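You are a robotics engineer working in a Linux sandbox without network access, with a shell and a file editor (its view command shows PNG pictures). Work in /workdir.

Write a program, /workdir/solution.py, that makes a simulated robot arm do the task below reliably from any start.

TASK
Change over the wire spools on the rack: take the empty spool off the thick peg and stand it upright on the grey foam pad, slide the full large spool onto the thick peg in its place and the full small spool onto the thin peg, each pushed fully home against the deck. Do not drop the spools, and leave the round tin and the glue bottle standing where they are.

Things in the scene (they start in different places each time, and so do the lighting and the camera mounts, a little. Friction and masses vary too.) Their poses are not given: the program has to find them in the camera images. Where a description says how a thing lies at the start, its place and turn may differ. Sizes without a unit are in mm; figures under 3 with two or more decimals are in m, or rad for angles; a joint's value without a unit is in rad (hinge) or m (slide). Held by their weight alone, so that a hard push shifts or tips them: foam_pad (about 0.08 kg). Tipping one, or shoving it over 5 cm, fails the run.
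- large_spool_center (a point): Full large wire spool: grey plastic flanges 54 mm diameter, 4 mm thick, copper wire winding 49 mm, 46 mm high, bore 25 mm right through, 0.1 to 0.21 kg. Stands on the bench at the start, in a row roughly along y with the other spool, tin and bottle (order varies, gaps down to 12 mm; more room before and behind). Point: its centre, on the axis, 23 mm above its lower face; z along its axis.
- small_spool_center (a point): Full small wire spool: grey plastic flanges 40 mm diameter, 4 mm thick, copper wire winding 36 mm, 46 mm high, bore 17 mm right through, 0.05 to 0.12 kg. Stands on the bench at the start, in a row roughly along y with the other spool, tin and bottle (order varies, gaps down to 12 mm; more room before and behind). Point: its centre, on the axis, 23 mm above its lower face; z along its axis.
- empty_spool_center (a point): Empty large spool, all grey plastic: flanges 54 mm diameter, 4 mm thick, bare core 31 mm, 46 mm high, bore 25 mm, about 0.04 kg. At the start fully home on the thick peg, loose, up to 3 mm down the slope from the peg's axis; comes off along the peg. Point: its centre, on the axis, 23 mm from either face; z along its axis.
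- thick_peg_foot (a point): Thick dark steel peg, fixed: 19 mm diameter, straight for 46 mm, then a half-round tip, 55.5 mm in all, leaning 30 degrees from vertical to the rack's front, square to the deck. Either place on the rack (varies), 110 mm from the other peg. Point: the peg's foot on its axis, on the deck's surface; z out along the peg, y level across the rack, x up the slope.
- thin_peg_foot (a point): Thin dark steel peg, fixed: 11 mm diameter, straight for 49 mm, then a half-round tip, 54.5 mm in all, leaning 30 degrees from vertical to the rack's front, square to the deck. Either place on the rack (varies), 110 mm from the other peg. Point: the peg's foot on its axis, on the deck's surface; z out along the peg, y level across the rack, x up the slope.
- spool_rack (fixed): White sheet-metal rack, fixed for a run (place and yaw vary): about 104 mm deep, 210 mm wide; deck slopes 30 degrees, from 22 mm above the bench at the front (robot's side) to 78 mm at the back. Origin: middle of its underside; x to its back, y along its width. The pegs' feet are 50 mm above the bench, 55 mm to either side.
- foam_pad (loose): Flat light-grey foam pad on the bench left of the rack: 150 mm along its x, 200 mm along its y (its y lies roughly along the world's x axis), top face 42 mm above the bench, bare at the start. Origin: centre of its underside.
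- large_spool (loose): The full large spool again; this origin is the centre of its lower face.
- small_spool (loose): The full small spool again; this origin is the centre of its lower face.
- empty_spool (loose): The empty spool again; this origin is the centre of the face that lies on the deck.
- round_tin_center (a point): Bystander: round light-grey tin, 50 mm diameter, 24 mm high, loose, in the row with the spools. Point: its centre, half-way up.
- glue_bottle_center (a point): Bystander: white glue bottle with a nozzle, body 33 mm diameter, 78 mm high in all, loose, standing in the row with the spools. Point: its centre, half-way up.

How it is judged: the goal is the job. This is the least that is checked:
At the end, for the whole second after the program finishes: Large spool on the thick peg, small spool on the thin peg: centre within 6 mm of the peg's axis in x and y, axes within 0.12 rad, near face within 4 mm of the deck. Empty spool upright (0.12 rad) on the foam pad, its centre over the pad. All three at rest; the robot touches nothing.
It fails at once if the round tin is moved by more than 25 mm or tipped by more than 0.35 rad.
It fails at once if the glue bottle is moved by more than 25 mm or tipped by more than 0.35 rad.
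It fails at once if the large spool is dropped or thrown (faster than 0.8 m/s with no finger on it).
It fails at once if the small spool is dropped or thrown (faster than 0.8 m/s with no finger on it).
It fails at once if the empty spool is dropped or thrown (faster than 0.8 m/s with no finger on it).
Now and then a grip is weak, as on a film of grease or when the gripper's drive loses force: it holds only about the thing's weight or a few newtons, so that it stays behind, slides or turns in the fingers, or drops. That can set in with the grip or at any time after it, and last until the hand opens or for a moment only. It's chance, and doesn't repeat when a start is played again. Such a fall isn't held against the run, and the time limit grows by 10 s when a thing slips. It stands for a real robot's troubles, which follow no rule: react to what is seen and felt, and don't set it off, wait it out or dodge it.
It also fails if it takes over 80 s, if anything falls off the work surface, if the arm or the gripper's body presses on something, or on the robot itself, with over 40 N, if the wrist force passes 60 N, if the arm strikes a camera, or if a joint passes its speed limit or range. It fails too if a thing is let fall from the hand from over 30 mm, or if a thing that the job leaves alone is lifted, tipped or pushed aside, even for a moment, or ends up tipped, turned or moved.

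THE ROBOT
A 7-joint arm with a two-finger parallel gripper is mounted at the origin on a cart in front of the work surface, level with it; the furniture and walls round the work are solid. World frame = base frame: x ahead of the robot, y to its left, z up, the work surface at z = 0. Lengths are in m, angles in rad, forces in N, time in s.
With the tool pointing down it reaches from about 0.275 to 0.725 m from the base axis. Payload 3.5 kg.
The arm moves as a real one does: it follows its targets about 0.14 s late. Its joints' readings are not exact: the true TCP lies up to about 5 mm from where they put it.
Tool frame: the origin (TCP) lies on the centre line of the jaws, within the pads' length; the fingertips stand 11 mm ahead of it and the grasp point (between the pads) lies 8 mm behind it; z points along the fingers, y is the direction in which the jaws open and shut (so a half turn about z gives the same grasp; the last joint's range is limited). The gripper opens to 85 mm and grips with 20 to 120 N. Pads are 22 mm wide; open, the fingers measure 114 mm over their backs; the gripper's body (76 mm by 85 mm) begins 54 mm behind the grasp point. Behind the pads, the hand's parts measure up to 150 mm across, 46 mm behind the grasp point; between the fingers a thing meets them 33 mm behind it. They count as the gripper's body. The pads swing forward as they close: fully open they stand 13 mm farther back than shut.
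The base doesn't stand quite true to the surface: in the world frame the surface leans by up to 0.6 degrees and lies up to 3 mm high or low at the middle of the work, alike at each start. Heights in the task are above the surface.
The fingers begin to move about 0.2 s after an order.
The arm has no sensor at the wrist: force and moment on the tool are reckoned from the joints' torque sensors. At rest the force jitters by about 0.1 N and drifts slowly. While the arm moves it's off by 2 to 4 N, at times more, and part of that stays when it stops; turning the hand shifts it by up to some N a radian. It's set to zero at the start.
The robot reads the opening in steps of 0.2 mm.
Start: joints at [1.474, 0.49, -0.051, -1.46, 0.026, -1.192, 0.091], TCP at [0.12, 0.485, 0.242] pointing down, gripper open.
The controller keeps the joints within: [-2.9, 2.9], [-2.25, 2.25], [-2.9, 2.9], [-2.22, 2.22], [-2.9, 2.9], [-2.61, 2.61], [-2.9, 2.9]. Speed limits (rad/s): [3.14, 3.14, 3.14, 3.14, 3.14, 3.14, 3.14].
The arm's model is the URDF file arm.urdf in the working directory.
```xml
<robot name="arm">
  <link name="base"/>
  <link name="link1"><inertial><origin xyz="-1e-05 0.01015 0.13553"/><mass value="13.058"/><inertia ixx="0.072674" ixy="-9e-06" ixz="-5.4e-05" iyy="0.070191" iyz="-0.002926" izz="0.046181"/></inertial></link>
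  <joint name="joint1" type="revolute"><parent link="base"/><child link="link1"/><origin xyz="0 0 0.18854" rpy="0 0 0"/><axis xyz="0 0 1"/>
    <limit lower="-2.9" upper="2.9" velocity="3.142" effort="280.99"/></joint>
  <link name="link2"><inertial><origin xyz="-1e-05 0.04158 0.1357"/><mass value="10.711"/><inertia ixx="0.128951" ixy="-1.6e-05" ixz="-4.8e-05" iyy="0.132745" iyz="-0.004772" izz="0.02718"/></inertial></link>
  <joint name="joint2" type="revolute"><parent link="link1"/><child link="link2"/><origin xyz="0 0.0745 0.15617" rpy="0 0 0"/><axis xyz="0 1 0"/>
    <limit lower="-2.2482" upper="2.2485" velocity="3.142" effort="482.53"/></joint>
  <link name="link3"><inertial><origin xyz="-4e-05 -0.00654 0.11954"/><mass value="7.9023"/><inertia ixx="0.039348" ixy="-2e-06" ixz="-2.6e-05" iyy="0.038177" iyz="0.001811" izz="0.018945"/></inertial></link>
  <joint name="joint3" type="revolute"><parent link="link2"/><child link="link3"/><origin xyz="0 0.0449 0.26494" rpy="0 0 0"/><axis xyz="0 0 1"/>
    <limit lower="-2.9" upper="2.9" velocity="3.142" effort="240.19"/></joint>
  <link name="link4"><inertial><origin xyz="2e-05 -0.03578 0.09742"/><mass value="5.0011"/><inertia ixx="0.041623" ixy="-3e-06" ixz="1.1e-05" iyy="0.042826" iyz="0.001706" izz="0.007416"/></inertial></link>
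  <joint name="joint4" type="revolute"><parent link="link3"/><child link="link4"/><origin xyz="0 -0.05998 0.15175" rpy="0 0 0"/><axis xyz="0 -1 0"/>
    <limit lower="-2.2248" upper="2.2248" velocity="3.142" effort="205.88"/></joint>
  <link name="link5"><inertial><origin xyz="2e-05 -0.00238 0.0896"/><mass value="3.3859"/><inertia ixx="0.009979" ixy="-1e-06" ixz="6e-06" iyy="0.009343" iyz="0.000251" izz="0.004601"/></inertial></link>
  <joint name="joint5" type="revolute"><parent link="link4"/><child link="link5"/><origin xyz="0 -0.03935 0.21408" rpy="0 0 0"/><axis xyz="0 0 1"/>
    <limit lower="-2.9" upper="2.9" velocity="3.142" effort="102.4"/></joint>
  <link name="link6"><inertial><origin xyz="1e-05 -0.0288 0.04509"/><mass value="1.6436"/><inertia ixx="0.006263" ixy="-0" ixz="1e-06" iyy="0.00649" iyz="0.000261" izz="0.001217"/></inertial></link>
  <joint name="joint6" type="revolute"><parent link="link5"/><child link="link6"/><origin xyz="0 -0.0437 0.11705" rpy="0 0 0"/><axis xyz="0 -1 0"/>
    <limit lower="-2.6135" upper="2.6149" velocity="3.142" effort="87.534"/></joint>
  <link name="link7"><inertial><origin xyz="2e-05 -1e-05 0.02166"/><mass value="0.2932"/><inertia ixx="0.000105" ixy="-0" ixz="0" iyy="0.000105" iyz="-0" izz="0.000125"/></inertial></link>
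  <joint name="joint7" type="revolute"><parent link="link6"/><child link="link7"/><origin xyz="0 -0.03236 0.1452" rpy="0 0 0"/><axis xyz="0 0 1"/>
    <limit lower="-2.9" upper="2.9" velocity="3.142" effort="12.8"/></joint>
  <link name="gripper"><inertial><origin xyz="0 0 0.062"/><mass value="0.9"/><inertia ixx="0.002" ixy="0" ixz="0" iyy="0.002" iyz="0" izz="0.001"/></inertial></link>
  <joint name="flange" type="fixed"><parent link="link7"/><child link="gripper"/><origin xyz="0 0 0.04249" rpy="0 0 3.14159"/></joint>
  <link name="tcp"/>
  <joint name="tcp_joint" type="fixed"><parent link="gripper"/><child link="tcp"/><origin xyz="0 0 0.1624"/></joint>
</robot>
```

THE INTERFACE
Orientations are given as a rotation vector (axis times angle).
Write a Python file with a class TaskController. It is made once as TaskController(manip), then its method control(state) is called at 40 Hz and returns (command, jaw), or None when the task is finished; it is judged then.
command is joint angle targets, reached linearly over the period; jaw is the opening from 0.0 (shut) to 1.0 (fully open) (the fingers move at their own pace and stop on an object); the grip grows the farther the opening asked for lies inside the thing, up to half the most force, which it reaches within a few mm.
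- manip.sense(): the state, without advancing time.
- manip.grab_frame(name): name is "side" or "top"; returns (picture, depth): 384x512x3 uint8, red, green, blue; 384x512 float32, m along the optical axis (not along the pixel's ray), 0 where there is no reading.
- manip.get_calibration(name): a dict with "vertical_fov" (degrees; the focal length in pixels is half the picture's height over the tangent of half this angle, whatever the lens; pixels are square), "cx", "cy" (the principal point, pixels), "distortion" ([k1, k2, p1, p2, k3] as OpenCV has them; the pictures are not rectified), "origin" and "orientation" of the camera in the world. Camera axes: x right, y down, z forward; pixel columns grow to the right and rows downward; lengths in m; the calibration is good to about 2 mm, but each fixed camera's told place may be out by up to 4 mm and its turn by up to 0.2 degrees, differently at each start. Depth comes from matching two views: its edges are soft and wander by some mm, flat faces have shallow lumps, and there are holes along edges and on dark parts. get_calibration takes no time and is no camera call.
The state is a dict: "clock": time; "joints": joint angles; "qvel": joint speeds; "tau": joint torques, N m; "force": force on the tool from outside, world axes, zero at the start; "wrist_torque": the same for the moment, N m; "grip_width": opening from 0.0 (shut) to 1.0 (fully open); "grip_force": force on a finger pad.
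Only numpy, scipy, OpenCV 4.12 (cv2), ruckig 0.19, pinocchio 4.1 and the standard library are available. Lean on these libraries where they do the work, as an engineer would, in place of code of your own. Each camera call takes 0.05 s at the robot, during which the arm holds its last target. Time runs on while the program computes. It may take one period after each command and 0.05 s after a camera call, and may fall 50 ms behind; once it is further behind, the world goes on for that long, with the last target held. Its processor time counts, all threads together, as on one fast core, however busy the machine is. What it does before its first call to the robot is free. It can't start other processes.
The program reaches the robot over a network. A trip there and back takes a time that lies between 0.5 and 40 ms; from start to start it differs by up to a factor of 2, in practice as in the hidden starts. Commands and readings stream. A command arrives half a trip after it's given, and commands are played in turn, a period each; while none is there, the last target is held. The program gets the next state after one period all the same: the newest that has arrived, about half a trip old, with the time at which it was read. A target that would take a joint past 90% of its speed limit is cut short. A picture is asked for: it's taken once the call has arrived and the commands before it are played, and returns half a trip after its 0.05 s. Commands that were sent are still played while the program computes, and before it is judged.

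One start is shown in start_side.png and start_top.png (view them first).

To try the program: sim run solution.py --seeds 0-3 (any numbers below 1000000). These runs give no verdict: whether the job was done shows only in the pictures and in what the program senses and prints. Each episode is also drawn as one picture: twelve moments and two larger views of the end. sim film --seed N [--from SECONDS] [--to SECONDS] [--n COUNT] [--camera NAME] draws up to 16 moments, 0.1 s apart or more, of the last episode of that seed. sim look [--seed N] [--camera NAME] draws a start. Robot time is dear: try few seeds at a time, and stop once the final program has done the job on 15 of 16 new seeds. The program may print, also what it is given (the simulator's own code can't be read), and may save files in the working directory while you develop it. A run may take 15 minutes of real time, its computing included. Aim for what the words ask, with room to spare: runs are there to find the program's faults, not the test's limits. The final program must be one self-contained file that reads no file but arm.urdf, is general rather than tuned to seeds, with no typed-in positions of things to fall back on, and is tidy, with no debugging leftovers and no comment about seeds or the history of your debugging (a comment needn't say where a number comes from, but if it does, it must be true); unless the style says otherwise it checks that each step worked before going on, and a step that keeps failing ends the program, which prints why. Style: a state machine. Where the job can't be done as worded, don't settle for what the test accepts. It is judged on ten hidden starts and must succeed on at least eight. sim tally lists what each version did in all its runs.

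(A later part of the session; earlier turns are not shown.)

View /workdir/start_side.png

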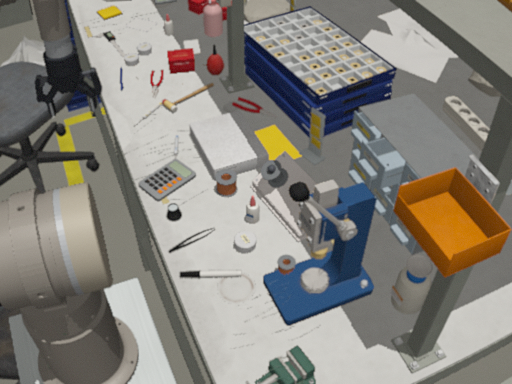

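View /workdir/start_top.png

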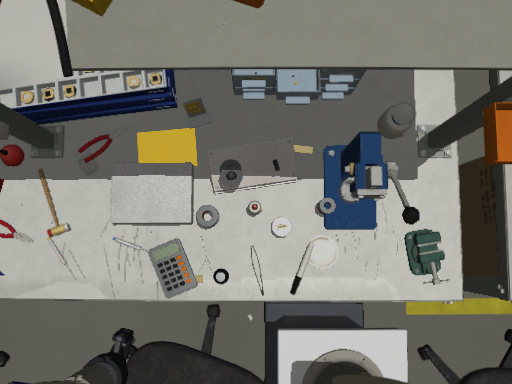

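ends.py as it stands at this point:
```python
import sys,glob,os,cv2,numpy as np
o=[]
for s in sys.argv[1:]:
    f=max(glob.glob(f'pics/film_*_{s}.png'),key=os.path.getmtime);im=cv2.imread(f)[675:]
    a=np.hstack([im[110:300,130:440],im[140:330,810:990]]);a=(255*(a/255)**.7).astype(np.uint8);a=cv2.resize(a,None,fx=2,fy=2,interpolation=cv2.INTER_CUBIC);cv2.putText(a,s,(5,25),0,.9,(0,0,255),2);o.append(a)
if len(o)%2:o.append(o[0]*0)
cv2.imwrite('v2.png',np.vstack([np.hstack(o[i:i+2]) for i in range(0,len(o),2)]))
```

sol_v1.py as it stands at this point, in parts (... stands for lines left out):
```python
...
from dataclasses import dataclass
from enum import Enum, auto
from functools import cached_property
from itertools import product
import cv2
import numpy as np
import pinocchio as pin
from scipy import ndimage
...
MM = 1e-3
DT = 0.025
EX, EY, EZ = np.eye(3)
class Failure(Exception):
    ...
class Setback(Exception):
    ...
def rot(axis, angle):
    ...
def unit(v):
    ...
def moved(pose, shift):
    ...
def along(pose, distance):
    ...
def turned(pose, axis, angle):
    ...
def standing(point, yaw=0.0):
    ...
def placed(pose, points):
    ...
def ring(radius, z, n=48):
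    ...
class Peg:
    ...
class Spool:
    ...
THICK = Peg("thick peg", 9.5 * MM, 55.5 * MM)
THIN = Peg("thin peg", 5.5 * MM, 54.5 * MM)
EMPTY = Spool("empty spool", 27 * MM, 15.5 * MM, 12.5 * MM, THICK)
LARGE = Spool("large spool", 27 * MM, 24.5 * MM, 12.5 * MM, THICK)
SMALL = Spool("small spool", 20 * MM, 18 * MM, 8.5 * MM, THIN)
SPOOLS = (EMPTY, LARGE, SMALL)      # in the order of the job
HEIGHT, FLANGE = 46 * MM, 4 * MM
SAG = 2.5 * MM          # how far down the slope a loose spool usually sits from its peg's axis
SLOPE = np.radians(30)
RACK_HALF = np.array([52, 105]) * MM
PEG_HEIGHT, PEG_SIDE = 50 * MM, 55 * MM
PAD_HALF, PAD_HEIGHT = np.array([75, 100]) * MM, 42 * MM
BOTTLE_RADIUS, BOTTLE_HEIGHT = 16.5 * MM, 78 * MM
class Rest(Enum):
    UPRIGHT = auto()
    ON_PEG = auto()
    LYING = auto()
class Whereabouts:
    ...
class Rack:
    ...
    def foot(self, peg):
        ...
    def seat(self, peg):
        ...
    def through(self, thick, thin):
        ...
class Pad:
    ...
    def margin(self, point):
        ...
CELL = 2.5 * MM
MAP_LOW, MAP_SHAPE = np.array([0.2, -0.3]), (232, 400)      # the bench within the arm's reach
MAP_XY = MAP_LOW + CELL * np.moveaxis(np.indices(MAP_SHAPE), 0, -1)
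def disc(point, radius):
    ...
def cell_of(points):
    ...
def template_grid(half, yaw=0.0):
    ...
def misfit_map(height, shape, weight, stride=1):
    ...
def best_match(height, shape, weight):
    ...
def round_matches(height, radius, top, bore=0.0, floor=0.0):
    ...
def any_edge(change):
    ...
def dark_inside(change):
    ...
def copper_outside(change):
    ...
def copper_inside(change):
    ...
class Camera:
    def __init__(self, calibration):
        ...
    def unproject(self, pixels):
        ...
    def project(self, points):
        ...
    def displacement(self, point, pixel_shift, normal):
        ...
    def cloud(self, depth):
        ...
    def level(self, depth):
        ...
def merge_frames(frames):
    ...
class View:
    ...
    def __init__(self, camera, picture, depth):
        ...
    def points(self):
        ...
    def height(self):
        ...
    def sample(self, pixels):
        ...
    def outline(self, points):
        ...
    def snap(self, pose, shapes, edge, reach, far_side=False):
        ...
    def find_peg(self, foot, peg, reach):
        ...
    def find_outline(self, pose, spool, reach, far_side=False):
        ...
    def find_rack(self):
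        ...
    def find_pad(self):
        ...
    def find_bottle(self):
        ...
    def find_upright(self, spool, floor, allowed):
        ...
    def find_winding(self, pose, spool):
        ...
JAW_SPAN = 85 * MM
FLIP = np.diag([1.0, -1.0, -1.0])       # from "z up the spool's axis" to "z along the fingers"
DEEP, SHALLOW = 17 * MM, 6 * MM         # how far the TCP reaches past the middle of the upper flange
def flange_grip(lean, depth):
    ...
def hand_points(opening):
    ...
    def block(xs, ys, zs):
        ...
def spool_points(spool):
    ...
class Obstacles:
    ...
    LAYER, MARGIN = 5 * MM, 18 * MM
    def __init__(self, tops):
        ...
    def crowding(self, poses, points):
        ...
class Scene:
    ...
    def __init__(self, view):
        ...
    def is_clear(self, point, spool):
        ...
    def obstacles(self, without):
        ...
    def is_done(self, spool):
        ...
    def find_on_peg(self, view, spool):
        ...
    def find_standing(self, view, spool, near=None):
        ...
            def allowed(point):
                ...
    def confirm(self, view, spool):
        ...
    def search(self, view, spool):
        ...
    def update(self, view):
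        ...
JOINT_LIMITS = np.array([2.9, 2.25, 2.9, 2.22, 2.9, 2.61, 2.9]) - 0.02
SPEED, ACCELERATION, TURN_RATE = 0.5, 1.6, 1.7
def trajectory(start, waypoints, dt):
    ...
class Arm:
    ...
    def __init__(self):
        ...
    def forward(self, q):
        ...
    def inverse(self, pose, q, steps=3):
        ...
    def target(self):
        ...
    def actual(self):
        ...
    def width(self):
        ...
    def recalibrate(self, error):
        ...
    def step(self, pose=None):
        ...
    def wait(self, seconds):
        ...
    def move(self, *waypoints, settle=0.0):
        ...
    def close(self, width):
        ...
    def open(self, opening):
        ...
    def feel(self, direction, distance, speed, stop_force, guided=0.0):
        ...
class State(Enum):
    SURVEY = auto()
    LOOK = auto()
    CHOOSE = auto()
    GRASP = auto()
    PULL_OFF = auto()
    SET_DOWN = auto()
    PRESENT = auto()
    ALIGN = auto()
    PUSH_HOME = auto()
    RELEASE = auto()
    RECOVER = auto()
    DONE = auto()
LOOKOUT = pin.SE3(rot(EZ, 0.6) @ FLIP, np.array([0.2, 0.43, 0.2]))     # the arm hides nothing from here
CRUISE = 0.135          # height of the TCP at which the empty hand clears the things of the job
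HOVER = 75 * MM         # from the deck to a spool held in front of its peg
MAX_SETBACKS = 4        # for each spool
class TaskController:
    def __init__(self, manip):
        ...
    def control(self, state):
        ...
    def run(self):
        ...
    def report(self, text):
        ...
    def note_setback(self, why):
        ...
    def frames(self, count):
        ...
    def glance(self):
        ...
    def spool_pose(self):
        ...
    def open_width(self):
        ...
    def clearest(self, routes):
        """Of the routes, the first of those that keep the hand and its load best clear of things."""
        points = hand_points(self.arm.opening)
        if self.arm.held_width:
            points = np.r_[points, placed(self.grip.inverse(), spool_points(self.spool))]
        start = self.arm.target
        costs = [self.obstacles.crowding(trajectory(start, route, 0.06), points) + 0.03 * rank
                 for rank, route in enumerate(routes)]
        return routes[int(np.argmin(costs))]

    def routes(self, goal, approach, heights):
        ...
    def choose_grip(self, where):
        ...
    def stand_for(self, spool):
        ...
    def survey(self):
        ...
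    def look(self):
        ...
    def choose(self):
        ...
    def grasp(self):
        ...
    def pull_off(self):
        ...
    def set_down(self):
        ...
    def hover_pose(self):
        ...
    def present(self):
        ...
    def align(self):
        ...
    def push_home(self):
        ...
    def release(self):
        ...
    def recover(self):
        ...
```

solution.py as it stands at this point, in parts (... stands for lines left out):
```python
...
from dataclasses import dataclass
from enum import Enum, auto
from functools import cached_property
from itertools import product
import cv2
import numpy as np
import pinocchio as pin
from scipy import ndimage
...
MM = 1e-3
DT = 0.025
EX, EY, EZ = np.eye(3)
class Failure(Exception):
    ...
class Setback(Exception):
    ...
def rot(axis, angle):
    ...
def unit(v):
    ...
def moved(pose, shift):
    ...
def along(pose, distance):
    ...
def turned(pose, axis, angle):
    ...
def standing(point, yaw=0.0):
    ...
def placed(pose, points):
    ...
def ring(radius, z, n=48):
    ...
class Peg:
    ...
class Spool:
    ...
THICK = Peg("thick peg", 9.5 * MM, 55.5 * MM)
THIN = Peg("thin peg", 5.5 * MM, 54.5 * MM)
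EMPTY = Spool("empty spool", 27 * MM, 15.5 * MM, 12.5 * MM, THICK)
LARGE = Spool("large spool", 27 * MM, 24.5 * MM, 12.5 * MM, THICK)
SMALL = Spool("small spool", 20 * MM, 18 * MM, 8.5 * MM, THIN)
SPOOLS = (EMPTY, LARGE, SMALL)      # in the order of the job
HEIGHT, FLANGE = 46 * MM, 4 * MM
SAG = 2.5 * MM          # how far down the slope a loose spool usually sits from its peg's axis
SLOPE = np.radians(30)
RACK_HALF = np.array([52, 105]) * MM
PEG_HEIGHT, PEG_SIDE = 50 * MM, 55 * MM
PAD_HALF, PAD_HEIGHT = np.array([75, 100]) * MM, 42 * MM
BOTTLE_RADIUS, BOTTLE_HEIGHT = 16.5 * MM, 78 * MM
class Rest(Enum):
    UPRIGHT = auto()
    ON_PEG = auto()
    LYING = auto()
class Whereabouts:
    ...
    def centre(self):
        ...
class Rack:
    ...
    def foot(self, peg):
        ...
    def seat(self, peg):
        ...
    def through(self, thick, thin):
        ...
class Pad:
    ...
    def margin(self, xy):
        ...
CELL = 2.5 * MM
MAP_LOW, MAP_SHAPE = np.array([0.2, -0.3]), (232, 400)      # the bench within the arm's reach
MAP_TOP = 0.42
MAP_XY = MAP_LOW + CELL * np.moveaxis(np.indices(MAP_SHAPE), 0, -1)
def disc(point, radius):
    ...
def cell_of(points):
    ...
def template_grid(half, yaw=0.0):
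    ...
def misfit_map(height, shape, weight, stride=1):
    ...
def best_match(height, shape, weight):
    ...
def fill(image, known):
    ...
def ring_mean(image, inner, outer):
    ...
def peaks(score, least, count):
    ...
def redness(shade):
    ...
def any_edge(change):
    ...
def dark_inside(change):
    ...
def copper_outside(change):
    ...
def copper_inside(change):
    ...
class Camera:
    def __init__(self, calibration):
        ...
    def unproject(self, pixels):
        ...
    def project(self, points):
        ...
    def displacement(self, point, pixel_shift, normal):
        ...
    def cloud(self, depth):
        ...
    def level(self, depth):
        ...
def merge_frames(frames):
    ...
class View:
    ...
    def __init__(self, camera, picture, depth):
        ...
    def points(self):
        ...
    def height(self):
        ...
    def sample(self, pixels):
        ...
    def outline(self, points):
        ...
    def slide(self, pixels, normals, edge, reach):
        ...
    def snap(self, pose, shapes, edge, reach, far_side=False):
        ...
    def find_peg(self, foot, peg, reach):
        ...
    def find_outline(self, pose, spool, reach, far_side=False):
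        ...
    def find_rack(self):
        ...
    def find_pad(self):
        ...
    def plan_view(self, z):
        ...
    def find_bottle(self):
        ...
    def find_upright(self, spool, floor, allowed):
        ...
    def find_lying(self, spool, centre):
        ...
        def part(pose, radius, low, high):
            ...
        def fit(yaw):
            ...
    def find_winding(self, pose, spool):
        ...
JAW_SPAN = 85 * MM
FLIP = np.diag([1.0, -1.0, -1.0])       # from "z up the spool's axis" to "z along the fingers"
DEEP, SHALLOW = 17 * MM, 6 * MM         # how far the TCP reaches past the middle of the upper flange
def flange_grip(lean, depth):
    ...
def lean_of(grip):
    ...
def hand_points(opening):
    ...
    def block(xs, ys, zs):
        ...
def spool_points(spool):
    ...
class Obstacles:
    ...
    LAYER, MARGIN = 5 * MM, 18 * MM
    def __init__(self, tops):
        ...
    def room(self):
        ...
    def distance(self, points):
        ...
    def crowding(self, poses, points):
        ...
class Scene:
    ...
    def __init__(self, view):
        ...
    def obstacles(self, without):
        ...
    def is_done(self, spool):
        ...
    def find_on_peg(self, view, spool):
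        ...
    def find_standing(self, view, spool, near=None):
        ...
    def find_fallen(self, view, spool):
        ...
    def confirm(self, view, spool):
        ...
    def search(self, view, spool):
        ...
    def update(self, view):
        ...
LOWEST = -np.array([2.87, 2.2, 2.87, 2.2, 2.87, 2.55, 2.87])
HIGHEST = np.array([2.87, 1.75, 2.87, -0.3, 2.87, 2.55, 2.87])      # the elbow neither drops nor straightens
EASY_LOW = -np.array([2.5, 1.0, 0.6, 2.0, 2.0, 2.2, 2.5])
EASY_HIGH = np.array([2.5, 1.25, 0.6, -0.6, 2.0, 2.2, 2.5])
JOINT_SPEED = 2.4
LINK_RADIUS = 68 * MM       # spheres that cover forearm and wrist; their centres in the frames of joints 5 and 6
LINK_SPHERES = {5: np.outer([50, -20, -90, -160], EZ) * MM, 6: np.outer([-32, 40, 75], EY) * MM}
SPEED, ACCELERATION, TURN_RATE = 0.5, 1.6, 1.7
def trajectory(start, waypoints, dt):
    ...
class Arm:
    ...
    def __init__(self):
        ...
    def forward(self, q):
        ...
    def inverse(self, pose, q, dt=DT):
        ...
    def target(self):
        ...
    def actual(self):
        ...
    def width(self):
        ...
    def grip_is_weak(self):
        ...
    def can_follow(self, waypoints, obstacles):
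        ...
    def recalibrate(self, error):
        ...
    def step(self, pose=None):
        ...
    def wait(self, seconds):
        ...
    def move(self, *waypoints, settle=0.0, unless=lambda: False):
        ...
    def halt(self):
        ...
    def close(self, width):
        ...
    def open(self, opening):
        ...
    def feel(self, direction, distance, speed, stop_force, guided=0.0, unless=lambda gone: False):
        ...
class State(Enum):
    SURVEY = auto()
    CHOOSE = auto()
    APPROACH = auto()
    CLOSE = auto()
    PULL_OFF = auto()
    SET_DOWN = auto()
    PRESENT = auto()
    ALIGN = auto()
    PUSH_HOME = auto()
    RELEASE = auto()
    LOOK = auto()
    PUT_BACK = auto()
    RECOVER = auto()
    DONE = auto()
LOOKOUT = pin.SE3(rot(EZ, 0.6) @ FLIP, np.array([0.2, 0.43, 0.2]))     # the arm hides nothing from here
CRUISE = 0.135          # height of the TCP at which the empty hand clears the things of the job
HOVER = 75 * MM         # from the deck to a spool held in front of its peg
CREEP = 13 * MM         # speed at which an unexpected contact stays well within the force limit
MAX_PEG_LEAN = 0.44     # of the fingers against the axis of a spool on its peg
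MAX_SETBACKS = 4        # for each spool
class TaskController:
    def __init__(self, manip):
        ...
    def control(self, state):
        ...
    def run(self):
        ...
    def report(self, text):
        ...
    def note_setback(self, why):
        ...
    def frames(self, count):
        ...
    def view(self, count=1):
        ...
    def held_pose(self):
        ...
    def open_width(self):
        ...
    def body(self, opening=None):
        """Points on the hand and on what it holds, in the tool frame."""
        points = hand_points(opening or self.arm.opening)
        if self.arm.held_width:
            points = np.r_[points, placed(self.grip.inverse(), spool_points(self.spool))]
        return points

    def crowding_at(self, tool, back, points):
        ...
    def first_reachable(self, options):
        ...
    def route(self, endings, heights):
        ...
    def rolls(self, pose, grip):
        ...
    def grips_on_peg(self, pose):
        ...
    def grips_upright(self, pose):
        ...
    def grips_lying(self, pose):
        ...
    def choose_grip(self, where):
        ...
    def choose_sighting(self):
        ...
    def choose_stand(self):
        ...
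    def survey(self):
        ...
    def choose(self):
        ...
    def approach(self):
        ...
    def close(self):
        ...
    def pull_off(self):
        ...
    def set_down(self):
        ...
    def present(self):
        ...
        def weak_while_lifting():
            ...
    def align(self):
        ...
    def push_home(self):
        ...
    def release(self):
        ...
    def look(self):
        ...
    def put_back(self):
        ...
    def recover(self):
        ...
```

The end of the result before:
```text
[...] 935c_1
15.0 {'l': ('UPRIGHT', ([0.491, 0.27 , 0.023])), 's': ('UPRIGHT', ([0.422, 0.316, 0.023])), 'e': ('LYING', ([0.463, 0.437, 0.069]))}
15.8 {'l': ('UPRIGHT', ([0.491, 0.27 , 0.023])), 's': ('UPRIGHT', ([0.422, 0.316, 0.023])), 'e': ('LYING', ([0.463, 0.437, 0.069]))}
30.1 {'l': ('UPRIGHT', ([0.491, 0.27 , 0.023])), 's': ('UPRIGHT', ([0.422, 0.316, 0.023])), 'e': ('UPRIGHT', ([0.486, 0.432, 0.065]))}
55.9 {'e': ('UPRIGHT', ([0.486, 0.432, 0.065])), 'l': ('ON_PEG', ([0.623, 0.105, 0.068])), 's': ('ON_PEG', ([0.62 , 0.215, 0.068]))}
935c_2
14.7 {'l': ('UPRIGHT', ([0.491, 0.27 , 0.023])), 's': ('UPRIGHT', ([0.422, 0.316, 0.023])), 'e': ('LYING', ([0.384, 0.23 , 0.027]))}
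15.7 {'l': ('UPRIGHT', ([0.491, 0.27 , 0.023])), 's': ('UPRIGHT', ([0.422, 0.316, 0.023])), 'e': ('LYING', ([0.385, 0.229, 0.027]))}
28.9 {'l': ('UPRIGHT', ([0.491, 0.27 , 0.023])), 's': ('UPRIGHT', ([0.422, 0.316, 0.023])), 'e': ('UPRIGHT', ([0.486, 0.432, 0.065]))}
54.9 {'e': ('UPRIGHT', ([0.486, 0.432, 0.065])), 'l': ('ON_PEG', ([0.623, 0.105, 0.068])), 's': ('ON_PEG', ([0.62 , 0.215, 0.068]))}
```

```bash
cd /workdir && awk 'length>120{print FILENAME": "FNR}' solution.py; python3 - <<'E'
import ast,re,collections
s=open('solution.py').read();t=ast.parse(s)
names=set()
for n in ast.walk(t):
    if isinstance(n,(ast.FunctionDef,ast.ClassDef)): names.add(n.name)
    if isinstance(n,ast.Name) and isinstance(n.ctx,ast.Store): names.add(n.id)
    if isinstance(n,ast.Attribute) and isinstance(n.ctx,ast.Store): names.add(n.attr)
    if isinstance(n,ast.arg): names.add(n.arg)
    if isinstance(n,ast.alias): names.add(n.asname or n.name)
use=collections.Counter([n.id for n in ast.walk(t) if isinstance(n,ast.Name) and isinstance(n.ctx,ast.Load)]+[n.attr for n in ast.walk(t) if isinstance(n,ast.Attribute) and isinstance(n.ctx,ast.Load)])
print([n for n in names if not use[n]])
E
grep -n -i -E 'seed|debug|DBG|open\(|print\(' solution.py; grep -n 'body(\|"""Joints' solution.py
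```

```text
['pull_off', 'recover', 'approach', 'push_home', 'align', 'release', '__init__', '_', 'present', 'set_down', 'survey', 'choose', 'put_back', 'look', 'control', 'TaskController']
810:    def open(self, opening):
924:        print(f"{self.arm.state['clock']:5.1f} s  {text}")
1130:        yield from arm.open(self.open_width)
1192:        yield from arm.open(self.open_width)
1246:        yield from arm.open(self.open_width)
1259:        yield from arm.open(self.open_width)
722:        """Joints for the pose, dt after q.
950:    def body(self, opening=None):
970:        here, points, options = self.arm.target, self.body(), []
1030:        across, points = rot(EZ, self.scene.rack.yaw)[:, 1], self.body()
```

```bash
cd /workdir && python3 - <<'E'
s=open('solution.py').read()
s=s.replace("def body(self, opening=None):","def body(self):").replace("hand_points(opening or self.arm.opening)","hand_points(self.arm.opening)")
open('solution.py','w').write(s)
E
md5sum solution.py; sim run solution.py --seeds 200-207 2>&1 | grep -v -e drawn -e 'printed:' | sed 's/peaks (.*limit)//' | cut -c1-200; python3 ends.py 200 201 202 203 204 205 206 207
```

View /workdir/v2.png

```text
ff5b83ee297e4ff72be99ab8e0fb6f65  solution.py
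seed 200: ran (43.84 s, 1.85 s of it while the program computed)
  : {'wrist_N': 26.59, 'joint_speed': 0.67}
     42.5 s  done: both full spools are home and the empty one stands on the pad
seed 201: ran (42.98 s, 2.4 s of it while the program computed)
  : {'wrist_N': 25.57, 'joint_speed': 0.65}
     41.7 s  done: both full spools are home and the empty one stands on the pad
seed 202: ran (40.33 s, 1.93 s of it while the program computed)
  : {'wrist_N': 28.59, 'joint_speed': 0.65}
     39.0 s  done: both full spools are home and the empty one stands on the pad
seed 203: ran (44.21 s, 2.48 s of it while the program computed)
  : {'wrist_N': 19.45, 'joint_speed': 0.61}
      5.0 s  setback in PUT_BACK (empty spool): the grip is weak
     42.9 s  done: both full spools are home and the empty one stands on the pad
seed 204: ran (42.3 s, 1.61 s of it while the program computed)
  : {'wrist_N': 24.15, 'joint_speed': 0.65}
     41.0 s  done: both full spools are home and the empty one stands on the pad
seed 205: ran (42.12 s, 2.41 s of it while the program computed)
  : {'wrist_N': 24.3, 'joint_speed': 0.67}
     40.8 s  done: both full spools are home and the empty one stands on the pad
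seed 206: ran (42.29 s, 2.15 s of it while the program computed)
  : {'wrist_N': 23.1, 'joint_speed': 0.69}
     41.0 s  done: both full spools are home and the empty one stands on the pad
seed 207: ran (44.4 s, 2.17 s of it while the program computed)
  : {'wrist_N': 27.42, 'joint_speed': 0.61}
      5.9 s  setback in PUT_BACK (empty spool): the grip is weak
     43.1 s  done: both full spools are home and the empty one stands on the pad
8 run
```

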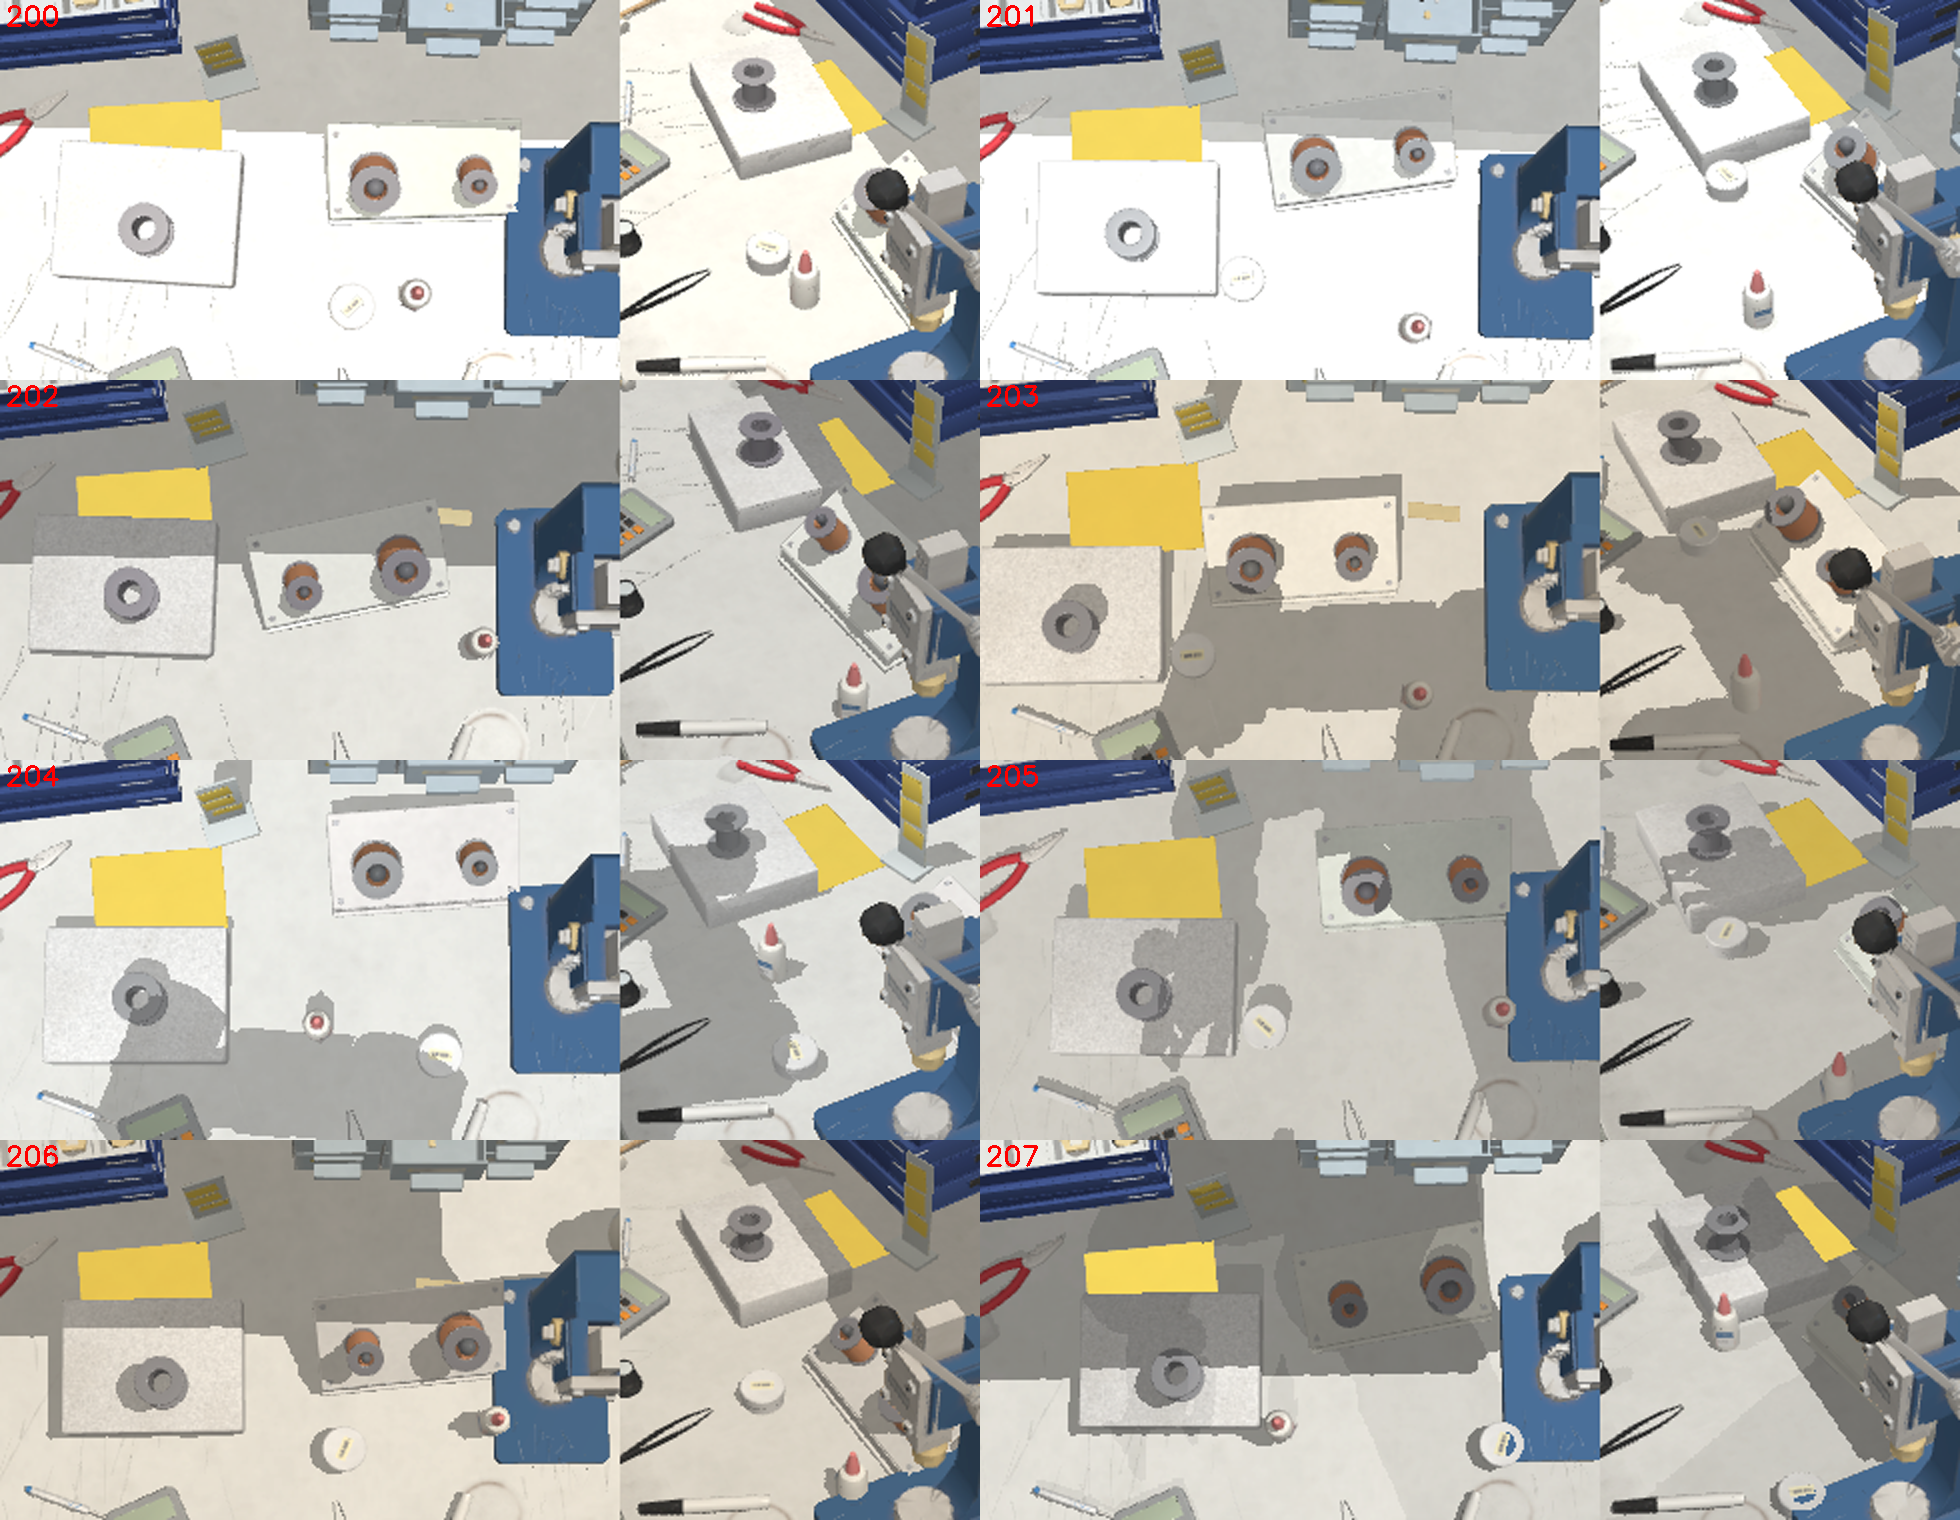

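```bash
cd /workdir && md5sum solution.py; sim run solution.py --seeds 208-215 2>&1 | grep -v -e drawn -e 'printed:' | sed 's/peaks (.*limit)//' | cut -c1-200; python3 ends.py 208 209 210 211 212 213 214 215
```

View /workdir/v2.png

```text
ff5b83ee297e4ff72be99ab8e0fb6f65  solution.py
seed 208: ran (43.56 s, 2.15 s of it while the program computed)
  : {'wrist_N': 23.28, 'joint_speed': 0.65}
      4.9 s  setback in PUT_BACK (empty spool): the grip is weak
     42.2 s  done: both full spools are home and the empty one stands on the pad
seed 209: ran (42.32 s, 2.41 s of it while the program computed)
  : {'wrist_N': 22.28, 'joint_speed': 0.66}
     41.0 s  done: both full spools are home and the empty one stands on the pad
seed 210: ran (41.49 s, 2.72 s of it while the program computed)
  : {'wrist_N': 25.15, 'joint_speed': 0.62}
     40.2 s  done: both full spools are home and the empty one stands on the pad
seed 211: ran (42.47 s, 3.2 s of it while the program computed)
  : {'wrist_N': 24.25, 'joint_speed': 0.63}
     41.1 s  done: both full spools are home and the empty one stands on the pad
seed 212: ran (44.39 s, 1.68 s of it while the program computed)
  : {'wrist_N': 25.89, 'joint_speed': 0.69}
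      4.5 s  setback in PUT_BACK (empty spool): the grip is weak
      5.9 s  setback in PUT_BACK (empty spool): the grip is weak
     19.1 s  setback in PUT_BACK (large spool): the grip is weak
     43.1 s  done: both full spools are home and the empty one stands on the pad
seed 213: ran (41.19 s, 1.68 s of it while the program computed)
  : {'wrist_N': 24.57, 'joint_speed': 0.66}
     39.9 s  done: both full spools are home and the empty one stands on the pad
seed 214: ran (40.98 s, 2.44 s of it while the program computed)
  : {'wrist_N': 22.91, 'joint_speed': 0.68}
     39.6 s  done: both full spools are home and the empty one stands on the pad
seed 215: ran (42.69 s, 2.17 s of it while the program computed)
  : {'wrist_N': 22.49, 'joint_speed': 0.68}
     41.4 s  done: both full spools are home and the empty one stands on the pad
8 run
```

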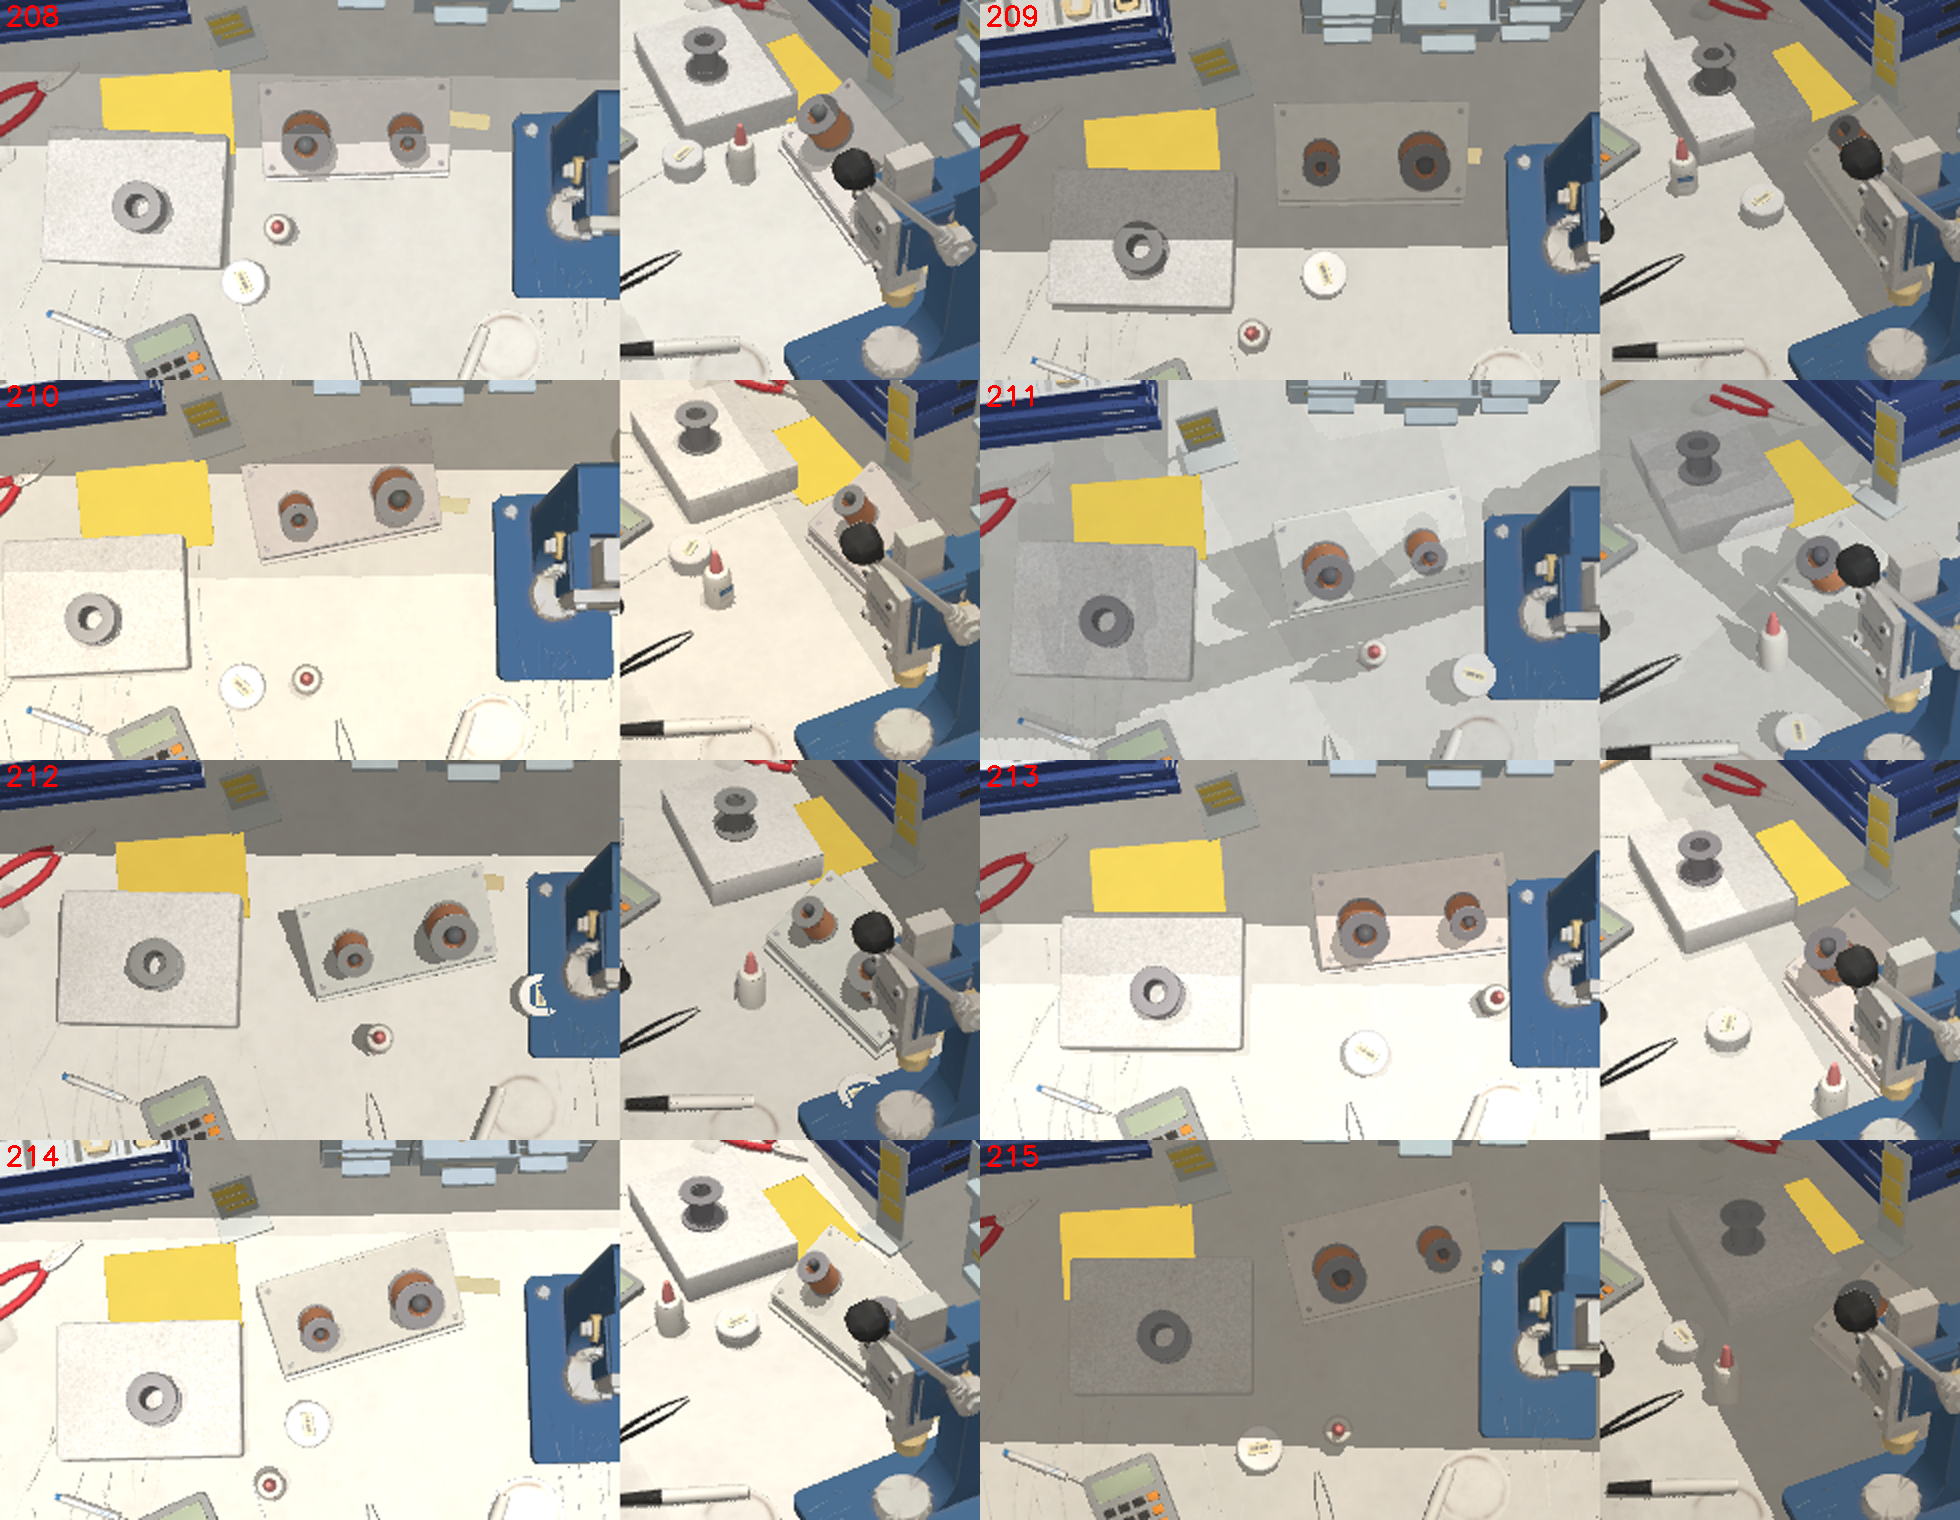

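```bash
cd /workdir && for s in $(seq 200 215); do sim film --seed $s --camera top --from 0 --to 80 --n 2 | tail -1; done > films.txt; head -2 films.txt; python3 - <<'E'
import cv2,numpy as np
o=[]
for l in open('films.txt'):
    f=l.split()[-1];im=cv2.imread(f).astype(int)
    if not o: print(im.shape)
    o.append(im)
cv2.imwrite('v1.png',np.uint8(o[0]))
E
sim tally | tail -40 | cut -c1-220
```

View /workdir/v1.png

```text
picture: /workdir/pics/part_3_200.png
picture: /workdir/pics/part_4_201.png
(450, 1200, 3)
versions 1-4: 29 runs
version 5, x.py: 1 runs, on seeds 1; peak wrist force 60 N, highest fall 0 mm, largest shift of a thing to be left alone 0 mm
version 6, x.py: 4 runs, on seeds 0-3; peak wrist force 38 N, highest fall 0 mm, largest shift of a thing to be left alone 0 mm
version 7, x.py: 8 runs, on seeds 4-11; peak wrist force 27 N, highest fall 0 mm, largest shift of a thing to be left alone 0 mm
version 8, x.py: 4 runs, on seeds 4-6,9; peak wrist force 24 N, highest fall 0 mm, largest shift of a thing to be left alone 0 mm
version 9, x.py: 4 runs, on seeds 0-3; peak wrist force 39 N, highest fall 6 mm, largest shift of a thing to be left alone 0 mm
version 10, x.py: 4 runs, on seeds 0-3; peak wrist force 25 N, highest fall 8 mm, largest shift of a thing to be left alone 0 mm
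version 11, x.py: 4 runs, on seeds 0-3; peak wrist force 26 N, highest fall 6 mm, largest shift of a thing to be left alone 0 mm
version 12, cap.py: 40 runs, on seeds 100-139; peak wrist force 0 N, highest fall 0 mm, largest shift of a thing to be left alone 0 mm
version 13, x.py: 4 runs, on seeds 109,116,120,122; peak wrist force 24 N, highest fall 0 mm, largest shift of a thing to be left alone 0 mm
version 14, x.py: 4 runs, on seeds 108,111,116,133; peak wrist force 27 N, highest fall 0 mm, largest shift of a thing to be left alone 0 mm
version 15, x.py: 3 runs, on seeds 0-2; peak wrist force 35 N, highest fall 9 mm, largest shift of a thing to be left alone 0 mm
version 16, solution.py as it stands: 16 runs, on seeds 200-215; peak wrist force 29 N, highest fall 0 mm, largest shift of a thing to be left alone 0 mm
```

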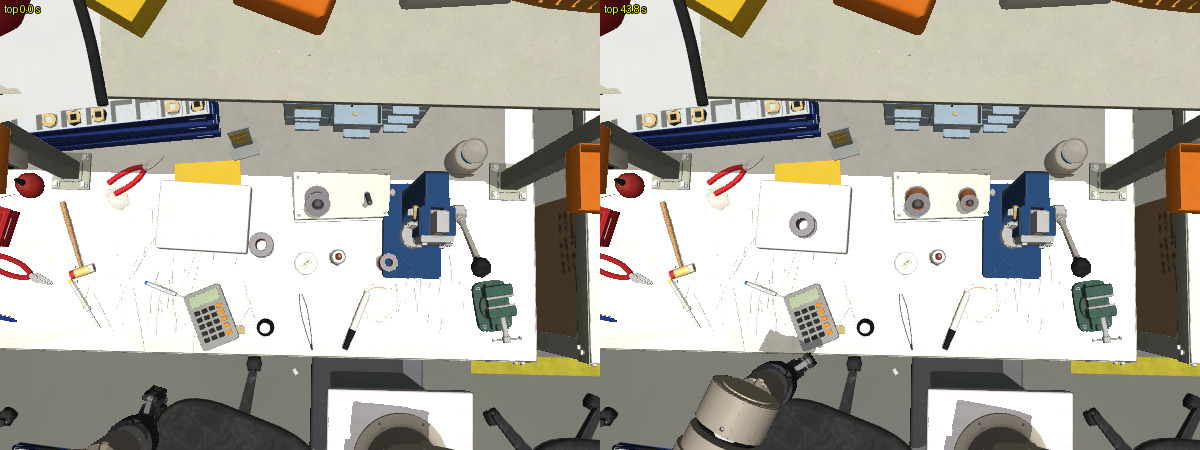

